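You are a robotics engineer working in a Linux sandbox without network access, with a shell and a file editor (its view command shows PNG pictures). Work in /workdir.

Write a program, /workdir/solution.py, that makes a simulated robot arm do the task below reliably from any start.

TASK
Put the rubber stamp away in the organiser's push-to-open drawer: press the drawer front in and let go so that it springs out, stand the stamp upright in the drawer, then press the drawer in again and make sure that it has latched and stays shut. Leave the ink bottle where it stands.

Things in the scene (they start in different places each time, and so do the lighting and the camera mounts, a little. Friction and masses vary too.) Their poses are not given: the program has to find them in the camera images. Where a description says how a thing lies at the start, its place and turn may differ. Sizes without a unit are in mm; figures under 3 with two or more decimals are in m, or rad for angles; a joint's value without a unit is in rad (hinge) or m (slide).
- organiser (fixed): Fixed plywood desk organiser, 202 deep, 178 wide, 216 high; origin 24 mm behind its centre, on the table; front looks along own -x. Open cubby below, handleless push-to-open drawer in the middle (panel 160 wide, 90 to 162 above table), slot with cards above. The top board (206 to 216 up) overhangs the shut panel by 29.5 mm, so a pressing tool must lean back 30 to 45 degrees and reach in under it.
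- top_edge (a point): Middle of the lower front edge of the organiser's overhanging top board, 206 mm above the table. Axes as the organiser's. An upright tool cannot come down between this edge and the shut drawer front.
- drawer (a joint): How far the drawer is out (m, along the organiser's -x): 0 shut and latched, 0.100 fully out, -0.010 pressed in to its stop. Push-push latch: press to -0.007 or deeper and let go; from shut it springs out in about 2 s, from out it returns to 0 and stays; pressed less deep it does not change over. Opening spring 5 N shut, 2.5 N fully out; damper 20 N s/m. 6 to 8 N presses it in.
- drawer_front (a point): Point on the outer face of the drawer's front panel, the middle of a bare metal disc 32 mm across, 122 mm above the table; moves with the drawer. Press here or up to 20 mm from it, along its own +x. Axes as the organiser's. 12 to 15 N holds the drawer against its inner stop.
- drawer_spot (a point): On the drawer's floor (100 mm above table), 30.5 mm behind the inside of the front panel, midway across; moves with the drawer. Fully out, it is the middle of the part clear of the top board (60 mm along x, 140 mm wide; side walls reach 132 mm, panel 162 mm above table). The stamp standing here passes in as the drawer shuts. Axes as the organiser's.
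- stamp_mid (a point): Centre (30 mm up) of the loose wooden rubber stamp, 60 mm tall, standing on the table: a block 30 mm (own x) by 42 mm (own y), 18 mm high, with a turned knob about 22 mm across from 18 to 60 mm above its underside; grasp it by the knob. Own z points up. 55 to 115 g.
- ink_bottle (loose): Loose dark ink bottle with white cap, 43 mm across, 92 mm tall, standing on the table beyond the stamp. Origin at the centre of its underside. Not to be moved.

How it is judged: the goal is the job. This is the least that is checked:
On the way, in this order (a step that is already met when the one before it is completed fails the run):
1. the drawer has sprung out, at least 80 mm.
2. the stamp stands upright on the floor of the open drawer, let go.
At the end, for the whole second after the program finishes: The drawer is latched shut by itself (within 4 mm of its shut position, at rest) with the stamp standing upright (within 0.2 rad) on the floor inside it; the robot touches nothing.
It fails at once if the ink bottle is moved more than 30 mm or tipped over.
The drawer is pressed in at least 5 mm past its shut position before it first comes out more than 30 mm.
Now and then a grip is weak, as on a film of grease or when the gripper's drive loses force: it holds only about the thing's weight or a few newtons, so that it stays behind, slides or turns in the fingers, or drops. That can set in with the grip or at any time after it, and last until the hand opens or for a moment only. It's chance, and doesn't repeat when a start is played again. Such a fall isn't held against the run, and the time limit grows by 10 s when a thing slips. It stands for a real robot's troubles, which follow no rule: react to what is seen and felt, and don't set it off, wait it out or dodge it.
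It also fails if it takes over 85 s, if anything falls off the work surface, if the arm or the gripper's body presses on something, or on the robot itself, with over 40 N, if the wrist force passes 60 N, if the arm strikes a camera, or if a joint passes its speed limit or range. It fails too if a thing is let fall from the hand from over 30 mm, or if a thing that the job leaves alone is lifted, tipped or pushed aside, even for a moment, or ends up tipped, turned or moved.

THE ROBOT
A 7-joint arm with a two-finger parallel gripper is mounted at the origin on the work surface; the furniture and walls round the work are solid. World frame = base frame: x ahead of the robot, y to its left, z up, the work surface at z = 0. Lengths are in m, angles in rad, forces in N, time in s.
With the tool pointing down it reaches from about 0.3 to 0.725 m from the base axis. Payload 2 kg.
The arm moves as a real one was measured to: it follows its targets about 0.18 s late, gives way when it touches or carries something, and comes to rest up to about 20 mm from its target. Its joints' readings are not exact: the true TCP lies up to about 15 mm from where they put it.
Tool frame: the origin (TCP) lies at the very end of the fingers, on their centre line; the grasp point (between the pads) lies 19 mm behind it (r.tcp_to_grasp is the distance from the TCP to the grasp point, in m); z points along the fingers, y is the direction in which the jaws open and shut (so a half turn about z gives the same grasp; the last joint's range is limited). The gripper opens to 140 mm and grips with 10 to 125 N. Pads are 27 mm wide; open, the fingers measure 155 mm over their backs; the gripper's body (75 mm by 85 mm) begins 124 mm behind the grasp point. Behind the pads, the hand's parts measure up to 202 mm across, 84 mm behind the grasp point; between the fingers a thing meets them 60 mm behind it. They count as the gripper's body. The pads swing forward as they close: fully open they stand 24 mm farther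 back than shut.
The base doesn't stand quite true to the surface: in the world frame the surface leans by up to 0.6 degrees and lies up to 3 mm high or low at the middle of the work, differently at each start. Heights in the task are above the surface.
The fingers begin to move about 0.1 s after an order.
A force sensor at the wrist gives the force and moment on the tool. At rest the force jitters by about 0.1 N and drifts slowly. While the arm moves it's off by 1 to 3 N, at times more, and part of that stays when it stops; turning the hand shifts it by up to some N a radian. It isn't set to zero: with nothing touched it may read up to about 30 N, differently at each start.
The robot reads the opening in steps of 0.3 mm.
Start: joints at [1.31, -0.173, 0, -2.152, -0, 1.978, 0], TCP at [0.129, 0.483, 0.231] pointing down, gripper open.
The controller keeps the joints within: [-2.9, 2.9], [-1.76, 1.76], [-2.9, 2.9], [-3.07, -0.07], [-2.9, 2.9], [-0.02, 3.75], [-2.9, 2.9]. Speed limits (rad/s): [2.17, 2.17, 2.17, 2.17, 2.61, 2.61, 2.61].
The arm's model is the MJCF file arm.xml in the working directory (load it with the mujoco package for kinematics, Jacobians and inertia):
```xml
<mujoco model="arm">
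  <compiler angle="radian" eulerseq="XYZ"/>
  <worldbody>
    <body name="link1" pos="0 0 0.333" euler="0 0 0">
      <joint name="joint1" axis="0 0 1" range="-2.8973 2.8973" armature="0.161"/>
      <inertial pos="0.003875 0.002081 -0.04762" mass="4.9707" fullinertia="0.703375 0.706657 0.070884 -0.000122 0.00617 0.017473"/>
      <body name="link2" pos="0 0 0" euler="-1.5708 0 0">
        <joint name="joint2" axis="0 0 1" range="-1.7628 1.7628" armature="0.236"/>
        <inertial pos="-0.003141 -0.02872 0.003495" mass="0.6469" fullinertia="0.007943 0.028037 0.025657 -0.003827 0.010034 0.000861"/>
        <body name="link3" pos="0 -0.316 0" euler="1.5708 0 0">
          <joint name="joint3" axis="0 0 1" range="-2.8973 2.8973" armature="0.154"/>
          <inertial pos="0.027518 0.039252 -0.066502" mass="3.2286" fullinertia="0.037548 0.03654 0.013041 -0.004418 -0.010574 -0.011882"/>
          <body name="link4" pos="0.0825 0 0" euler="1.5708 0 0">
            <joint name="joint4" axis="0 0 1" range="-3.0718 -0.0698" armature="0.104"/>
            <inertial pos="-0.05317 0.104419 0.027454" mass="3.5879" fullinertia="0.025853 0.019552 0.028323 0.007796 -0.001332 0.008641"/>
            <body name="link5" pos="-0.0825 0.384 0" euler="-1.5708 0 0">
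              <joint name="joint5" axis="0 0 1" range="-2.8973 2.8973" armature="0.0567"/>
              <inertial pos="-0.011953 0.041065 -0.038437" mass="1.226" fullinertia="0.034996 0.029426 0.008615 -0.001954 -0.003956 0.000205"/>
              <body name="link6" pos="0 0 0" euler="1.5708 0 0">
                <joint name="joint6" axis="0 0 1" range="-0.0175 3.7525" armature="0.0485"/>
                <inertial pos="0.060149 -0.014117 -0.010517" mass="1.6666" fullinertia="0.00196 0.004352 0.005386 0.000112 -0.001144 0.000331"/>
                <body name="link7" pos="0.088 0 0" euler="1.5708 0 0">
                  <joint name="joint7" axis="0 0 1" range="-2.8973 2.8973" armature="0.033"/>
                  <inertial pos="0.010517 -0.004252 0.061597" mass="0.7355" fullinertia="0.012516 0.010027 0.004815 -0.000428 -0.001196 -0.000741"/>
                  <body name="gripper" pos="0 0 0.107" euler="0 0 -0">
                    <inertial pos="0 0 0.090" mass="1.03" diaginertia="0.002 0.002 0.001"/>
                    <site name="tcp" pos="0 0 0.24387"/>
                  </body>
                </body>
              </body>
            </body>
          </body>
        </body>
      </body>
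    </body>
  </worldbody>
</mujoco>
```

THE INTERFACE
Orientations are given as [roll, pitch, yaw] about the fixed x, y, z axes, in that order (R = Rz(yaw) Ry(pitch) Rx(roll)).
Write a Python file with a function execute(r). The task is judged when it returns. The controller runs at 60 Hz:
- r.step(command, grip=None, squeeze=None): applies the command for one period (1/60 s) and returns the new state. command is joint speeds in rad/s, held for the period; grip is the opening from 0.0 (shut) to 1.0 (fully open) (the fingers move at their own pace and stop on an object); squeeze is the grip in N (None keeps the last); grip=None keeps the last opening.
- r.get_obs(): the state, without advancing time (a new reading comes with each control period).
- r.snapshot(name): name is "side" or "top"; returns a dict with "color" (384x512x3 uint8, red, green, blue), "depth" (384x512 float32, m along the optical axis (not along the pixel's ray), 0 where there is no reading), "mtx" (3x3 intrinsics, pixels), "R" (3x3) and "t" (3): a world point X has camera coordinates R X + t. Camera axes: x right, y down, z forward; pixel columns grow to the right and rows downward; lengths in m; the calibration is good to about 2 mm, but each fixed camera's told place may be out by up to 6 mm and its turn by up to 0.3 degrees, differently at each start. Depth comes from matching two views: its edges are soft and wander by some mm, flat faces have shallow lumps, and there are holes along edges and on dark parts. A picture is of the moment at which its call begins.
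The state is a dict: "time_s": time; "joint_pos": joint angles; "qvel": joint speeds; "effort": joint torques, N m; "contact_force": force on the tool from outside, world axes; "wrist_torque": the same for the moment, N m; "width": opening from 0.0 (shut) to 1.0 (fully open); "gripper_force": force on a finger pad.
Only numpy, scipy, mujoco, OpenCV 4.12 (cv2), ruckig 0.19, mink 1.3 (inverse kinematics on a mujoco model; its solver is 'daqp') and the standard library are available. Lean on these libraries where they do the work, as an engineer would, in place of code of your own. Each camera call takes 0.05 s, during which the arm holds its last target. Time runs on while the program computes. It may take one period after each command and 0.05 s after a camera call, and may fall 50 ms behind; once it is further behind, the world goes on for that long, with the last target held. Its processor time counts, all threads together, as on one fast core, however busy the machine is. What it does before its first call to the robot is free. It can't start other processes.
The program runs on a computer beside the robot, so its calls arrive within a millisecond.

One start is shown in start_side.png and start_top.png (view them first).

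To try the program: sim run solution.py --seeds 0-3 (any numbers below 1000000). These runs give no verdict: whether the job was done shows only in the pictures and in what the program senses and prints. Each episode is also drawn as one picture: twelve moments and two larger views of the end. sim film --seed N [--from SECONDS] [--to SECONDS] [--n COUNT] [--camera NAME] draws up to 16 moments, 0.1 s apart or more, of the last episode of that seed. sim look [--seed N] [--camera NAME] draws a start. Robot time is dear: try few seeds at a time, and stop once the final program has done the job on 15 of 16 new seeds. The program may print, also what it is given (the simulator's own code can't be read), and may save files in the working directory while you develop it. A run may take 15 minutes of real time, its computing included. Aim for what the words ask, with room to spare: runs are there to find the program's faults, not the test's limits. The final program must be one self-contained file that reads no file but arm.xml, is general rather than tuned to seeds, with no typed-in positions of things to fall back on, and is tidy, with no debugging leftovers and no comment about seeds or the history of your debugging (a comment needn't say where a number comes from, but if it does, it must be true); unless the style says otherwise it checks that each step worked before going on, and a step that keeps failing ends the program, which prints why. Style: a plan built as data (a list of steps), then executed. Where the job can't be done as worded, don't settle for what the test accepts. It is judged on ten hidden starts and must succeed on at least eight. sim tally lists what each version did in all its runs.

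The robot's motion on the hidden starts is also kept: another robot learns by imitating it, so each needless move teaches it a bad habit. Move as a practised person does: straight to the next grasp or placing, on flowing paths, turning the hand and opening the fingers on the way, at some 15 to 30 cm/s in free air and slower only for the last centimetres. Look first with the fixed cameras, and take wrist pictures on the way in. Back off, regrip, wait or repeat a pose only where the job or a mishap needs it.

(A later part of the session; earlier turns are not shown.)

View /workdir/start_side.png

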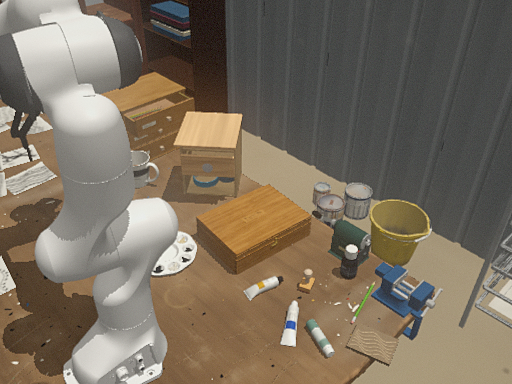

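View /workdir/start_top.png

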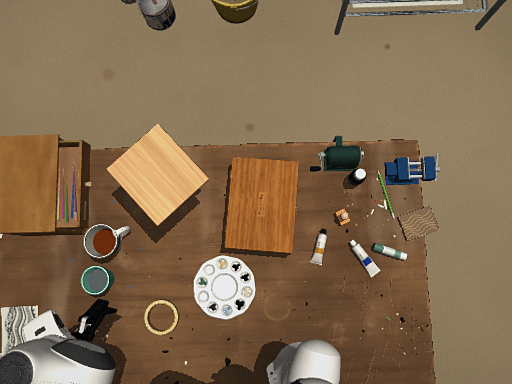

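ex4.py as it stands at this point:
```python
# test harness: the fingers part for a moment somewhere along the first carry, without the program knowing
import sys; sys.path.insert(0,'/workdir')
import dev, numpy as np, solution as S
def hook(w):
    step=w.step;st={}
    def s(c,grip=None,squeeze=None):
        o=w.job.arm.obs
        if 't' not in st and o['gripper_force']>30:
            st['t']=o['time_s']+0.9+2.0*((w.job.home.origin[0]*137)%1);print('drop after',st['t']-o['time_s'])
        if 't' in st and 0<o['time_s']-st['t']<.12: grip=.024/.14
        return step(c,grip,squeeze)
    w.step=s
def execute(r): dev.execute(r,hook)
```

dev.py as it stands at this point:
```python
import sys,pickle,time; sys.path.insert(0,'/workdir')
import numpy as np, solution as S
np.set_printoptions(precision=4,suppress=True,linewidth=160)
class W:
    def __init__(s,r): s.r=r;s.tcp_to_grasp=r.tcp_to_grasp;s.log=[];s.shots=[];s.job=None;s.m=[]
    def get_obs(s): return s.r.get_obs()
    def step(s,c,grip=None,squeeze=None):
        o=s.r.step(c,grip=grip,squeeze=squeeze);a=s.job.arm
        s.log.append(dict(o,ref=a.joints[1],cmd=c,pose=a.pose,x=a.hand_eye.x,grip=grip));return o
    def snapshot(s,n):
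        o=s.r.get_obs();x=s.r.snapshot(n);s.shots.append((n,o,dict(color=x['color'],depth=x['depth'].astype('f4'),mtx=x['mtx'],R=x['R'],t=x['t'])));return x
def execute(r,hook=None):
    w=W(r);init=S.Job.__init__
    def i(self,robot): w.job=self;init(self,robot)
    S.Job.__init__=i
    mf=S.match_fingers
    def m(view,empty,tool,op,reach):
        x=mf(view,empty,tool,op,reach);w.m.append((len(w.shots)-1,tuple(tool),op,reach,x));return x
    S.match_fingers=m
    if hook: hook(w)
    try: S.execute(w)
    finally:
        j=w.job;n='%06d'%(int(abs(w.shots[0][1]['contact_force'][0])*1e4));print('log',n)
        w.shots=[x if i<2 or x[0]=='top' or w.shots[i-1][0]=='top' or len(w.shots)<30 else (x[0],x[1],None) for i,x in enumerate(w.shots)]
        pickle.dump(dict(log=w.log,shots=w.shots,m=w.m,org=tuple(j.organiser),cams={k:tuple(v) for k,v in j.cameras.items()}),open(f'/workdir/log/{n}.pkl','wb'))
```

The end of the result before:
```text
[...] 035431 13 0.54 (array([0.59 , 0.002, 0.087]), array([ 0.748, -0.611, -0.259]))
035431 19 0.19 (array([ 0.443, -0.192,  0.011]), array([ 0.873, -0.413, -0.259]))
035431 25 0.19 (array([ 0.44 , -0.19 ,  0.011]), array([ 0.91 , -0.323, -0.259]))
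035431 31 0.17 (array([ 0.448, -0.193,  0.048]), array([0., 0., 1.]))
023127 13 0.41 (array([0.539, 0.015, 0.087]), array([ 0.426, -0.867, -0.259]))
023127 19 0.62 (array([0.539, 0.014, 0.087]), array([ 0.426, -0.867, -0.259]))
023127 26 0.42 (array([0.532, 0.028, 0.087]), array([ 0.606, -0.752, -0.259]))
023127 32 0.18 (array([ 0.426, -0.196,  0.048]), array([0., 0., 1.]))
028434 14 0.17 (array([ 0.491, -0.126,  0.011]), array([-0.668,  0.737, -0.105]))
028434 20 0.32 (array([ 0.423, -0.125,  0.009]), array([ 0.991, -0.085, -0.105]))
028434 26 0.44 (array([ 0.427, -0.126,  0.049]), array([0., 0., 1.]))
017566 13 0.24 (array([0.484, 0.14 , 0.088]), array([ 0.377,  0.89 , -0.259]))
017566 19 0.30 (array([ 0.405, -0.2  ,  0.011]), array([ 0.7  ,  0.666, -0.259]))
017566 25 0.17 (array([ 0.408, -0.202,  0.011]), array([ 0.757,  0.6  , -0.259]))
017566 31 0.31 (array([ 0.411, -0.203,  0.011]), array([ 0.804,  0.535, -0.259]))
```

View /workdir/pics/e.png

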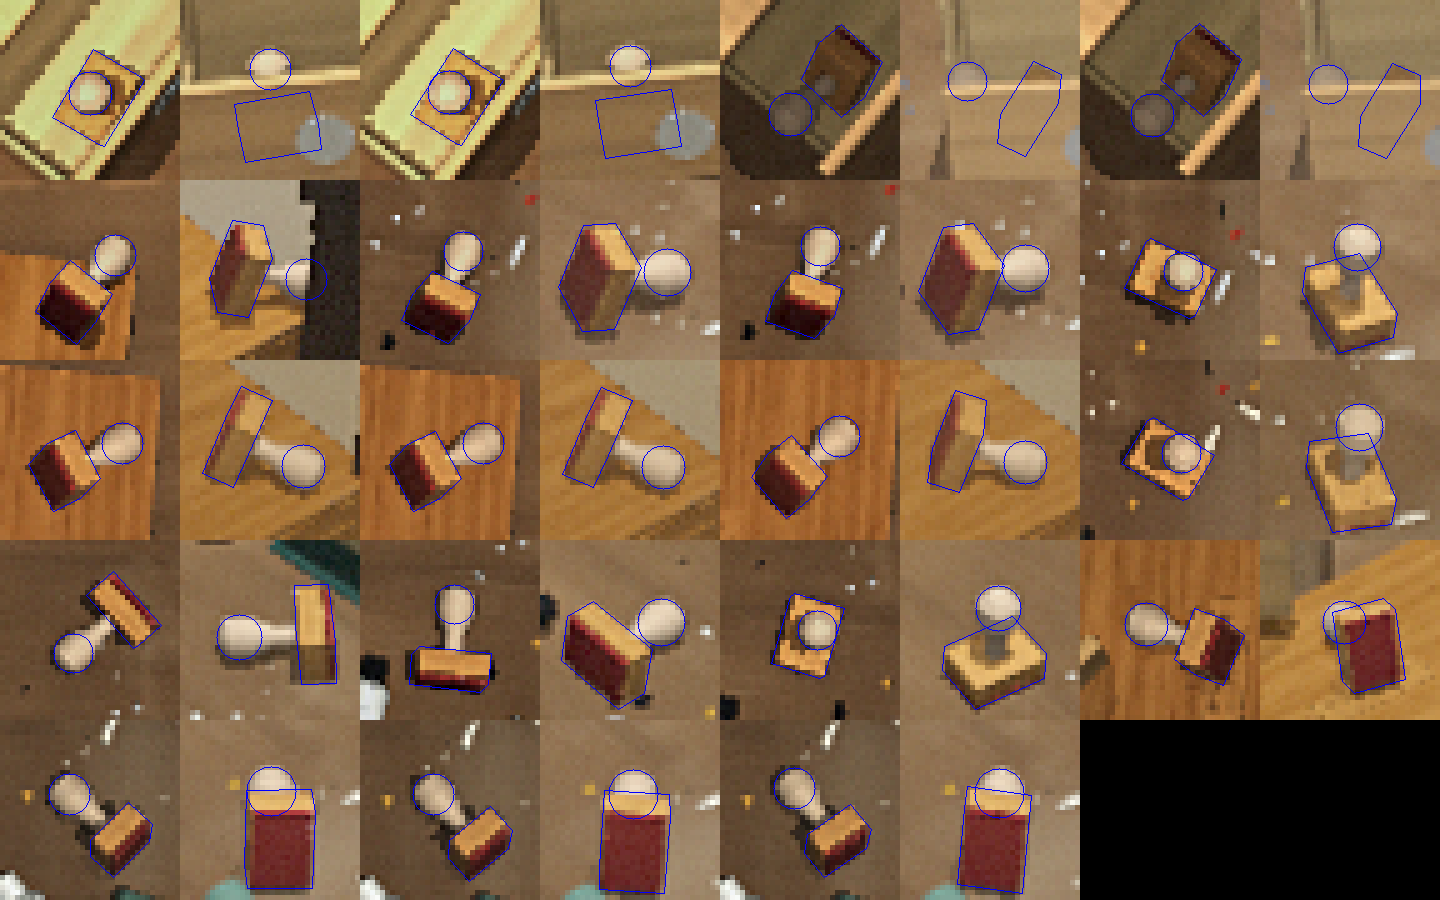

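```bash
cd /workdir; sed -i 's/<.12: grip/<.16: grip/' ex4.py; sim run ex4.py --seeds 8,10,13,14,15 | grep -v "^    \(press\|out\|end\|knob\)" | sed 's/np.float64//g; s/array//g' | cut -c1-260
cat > ex5.py <<'E'
# test harness: each of the two presses stops short the first time
import sys; sys.path.insert(0,'/workdir')
import dev, solution as S
orig=S.Job.press;n=[0]
def press(j,approach,x,watch=None):
    n[0]+=1
    if n[0] in (1,3): j.arm.move(approach+[j.at_panel(S.PANEL_X+.001,S.PRESS_Z,S.PRESS_LEAN,S.CREEP)],watch)
    else: orig(j,approach,x,watch)
S.Job.press=press
execute=dev.execute
E
sim run ex5.py --seeds 16
```

```text
seed 8: ran (20.1 s, 0.08 s of it while the program computed)
  peaks (forces smoothed over 0.04 s; joint_speed as a share of its limit): {'wrist_N': 21.59, 'joint_speed': 0.55}
  printed:
    reach [True, True, True, True, True] False [ 0.0003 -0.001  -0.0001]
    drop after 2.091458138059119
    grip 0.0195 38.9
    8.1 s, stand the stamp in the drawer: the stamp slipped out of the fingers
    reach [True, True, True] False [-0.0006 -0.0007 -0.0003]
    grip 0.0195 38.8
    down [ 0.0004 -0.0011 -0.0013] 0.01947
    Done: the drawer is latched with the stamp standing in it.
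    log 001515
seed 10: ran (42.48 s, 0.78 s of it while the program computed)
  peaks (forces smoothed over 0.04 s; joint_speed as a share of its limit): {'wrist_N': 20.5, 'joint_speed': 0.69}
  printed:
    reach [True, True, True, True, True] False [ 0.0001 -0.0013 -0.0001]
    drop after 2.201840101417753
    grip 0.0195 38.9
    10.7 s, stand the stamp in the drawer: the stamp slipped out of the fingers
    found [0.5135 0.0175 0.0872] [ 0.42 -0.87 -0.26] [ 0.9   0.44 -0.  ]
    shift Hold(knob=([0.5135, 0.0175, 0.0872]), heading=(-1.1193829173878798), lean=(-0.9424777960769379), offset=([ 0.0196, -0.    , -0.0254]), width=(0.03), opening=(0.06)) Hold(knob=([ 0.432, -0.196,  0.048]), heading=(1.1156629970558514), lean=(0.890117918
    12.6 s, find the stamp again: the stamp cannot go into the drawer from where it lies
    reach [True, True, True, True] True [ 0.0006  0.0001 -0.0045]
    grip 0.0268 39.0
    down [-0.001  0.    -0.   ] 0.026845
    found [ 0.434  -0.1981  0.0478] [0. 0. 1.] [-0.88  0.48  0.  ]
    reach [True, True, True, True] False [ 0.0003  0.0002 -0.0005]
    grip 0.0192 38.9
    down [ 0.0008 -0.0013  0.0071] 0.01888
    Done: the drawer is latched with the stamp standing in it.
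    log 023127
seed 13: ran (44.25 s, 0.97 s of it while the program computed)
  peaks (forces smoothed over 0.04 s; joint_speed as a share of its limit): {'wrist_N': 20.65, 'joint_speed': 0.7}
  printed:
    reach [True, True, True, True, True] False [-0.0003 -0.0013  0.    ]
    drop after 2.088703685436081
    grip 0.0195 38.8
    10.4 s, stand the stamp in the drawer: the stamp slipped out of the fingers
    found [ 0.2999 -0.0011  0.0112] [ 0.95  0.28 -0.1 ] [-0.1  -0.03 -0.99]
    shift Hold(knob=([ 0.2999, -0.0011,  0.0112]), heading=(0.28885857339893894), lean=(-0.6981317007977318), offset=([ 0.0261,  0.    , -0.0236]), width=(0.042), opening=(0.07200000000000001)) Hold(knob=([ 0.404, -0.2  ,  0.048]), heading=(1.0819132777280205)
    14.9 s, find the stamp again: the stamp cannot go into the drawer from where it lies
    reach [True, True, True, False] True [-0.0022  0.0007  0.0031]
    grip 0.0395 39.0
    down [-0.0009 -0.0004  0.0017] 0.03953
    found [ 0.409  -0.1985  0.0496] [0. 0. 1.] [0.47 0.88 0.  ]
    reach [True, True, True, True] False [ 0.0002 -0.0003 -0.0001]
    grip 0.0192 38.9
    down [ 0.0011 -0.0012  0.0012] 0.019175
    Done: the drawer is latched with the stamp standing in it.
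    log 017566
seed 14: ran (19.97 s, 0.42 s of it while the program computed)
  peaks (forces smoothed over 0.04 s; joint_speed as a share of its limit): {'wrist_N': 20.39, 'joint_speed': 0.55}
  printed:
    reach [True, True, True, True, True] False [-0.0002 -0.0015  0.0001]
    drop after 2.329645391417963
    grip 0.0195 38.8
    10.5 s, stand the stamp in the drawer: the stamp slipped out of the fingers
    found [0.4431 0.2349 0.151 ] [0. 0. 1.] [0.53 0.85 0.  ]
    Done: the drawer is latched with the stamp standing in it.
    log 044106
seed 15: ran (42.08 s, 0.81 s of it while the program computed)
  peaks (forces smoothed over 0.04 s; joint_speed as a share of its limit): {'wrist_N': 19.49, 'joint_speed': 0.64}
  printed:
    reach [True, True, True, True, True] False [ 0.0004 -0.0013 -0.0004]
    drop after 1.7882964619560022
    grip 0.0195 38.9
    10.2 s, stand the stamp in the drawer: the stamp slipped out of the fingers
    found [0.5476 0.0294 0.0875] [ 0.75 -0.65 -0.1 ] [-0.08  0.07 -0.99]
    shift Hold(knob=([0.5476, 0.0294, 0.0875]), heading=(-0.7183435201702102), lean=(-0.8203047484373349), offset=([ 0.0231, -0.    , -0.025 ]), width=(0.042), opening=(0.07200000000000001)) Hold(knob=([ 0.44 , -0.192,  0.048]), heading=(-1.9530488970034958), 
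    12.1 s, find the stamp again: the stamp cannot go into the drawer from where it lies
    reach [True, True, True, True] True [ 0.0001  0.0002 -0.0057]
    grip 0.0392 39.4
    down [-0.0007  0.0006  0.0026] 0.03894
    found [ 0.4416 -0.1936  0.0473] [0. 0. 1.] [0.38 0.93 0.  ]
    reach [True, True, True, True] False [ 0.     -0.0007 -0.0001]
    grip 0.0192 38.9
    down [ 0.0014 -0.001   0.0004] 0.019175
    Done: the drawer is latched with the stamp standing in it.
    log 015324
seed 8 drawn, picture: /workdir/pics/film_42_8.png
seed 10 drawn, picture: /workdir/pics/film_42_10.png
seed 13 drawn, picture: /workdir/pics/film_42_13.png
seed 14 drawn, picture: /workdir/pics/film_42_14.png
seed 15 drawn, picture: /workdir/pics/film_42_15.png
5 run
seed 16: ran (28.97 s, 0.08 s of it while the program computed)
  peaks (forces smoothed over 0.04 s; joint_speed as a share of its limit): {'wrist_N': 19.71, 'joint_speed': 0.51}
  printed:
    out 0.0014
    5.8 s, reach for the stamp: the drawer did not spring out
    press -0.0002
    out 0.0987
    reach [True, True, True, True, True] False [-0.0006 -0.0016 -0.0005]
    grip 0.0195 38.9
    down [ 0.0015 -0.0008 -0.0034] 0.01947
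    knob None
    knob True
    end 0.09937085495261416
    23.1 s, see that it has latched: the drawer did not stay shut
    press -0.0000
    end 0.0013680111523868312
    end 0.0017714083257431533
    Done: the drawer is latched with the stamp standing in it.
    log 039297
seed 16 drawn, picture: /workdir/pics/film_43_16.png
1 run
```

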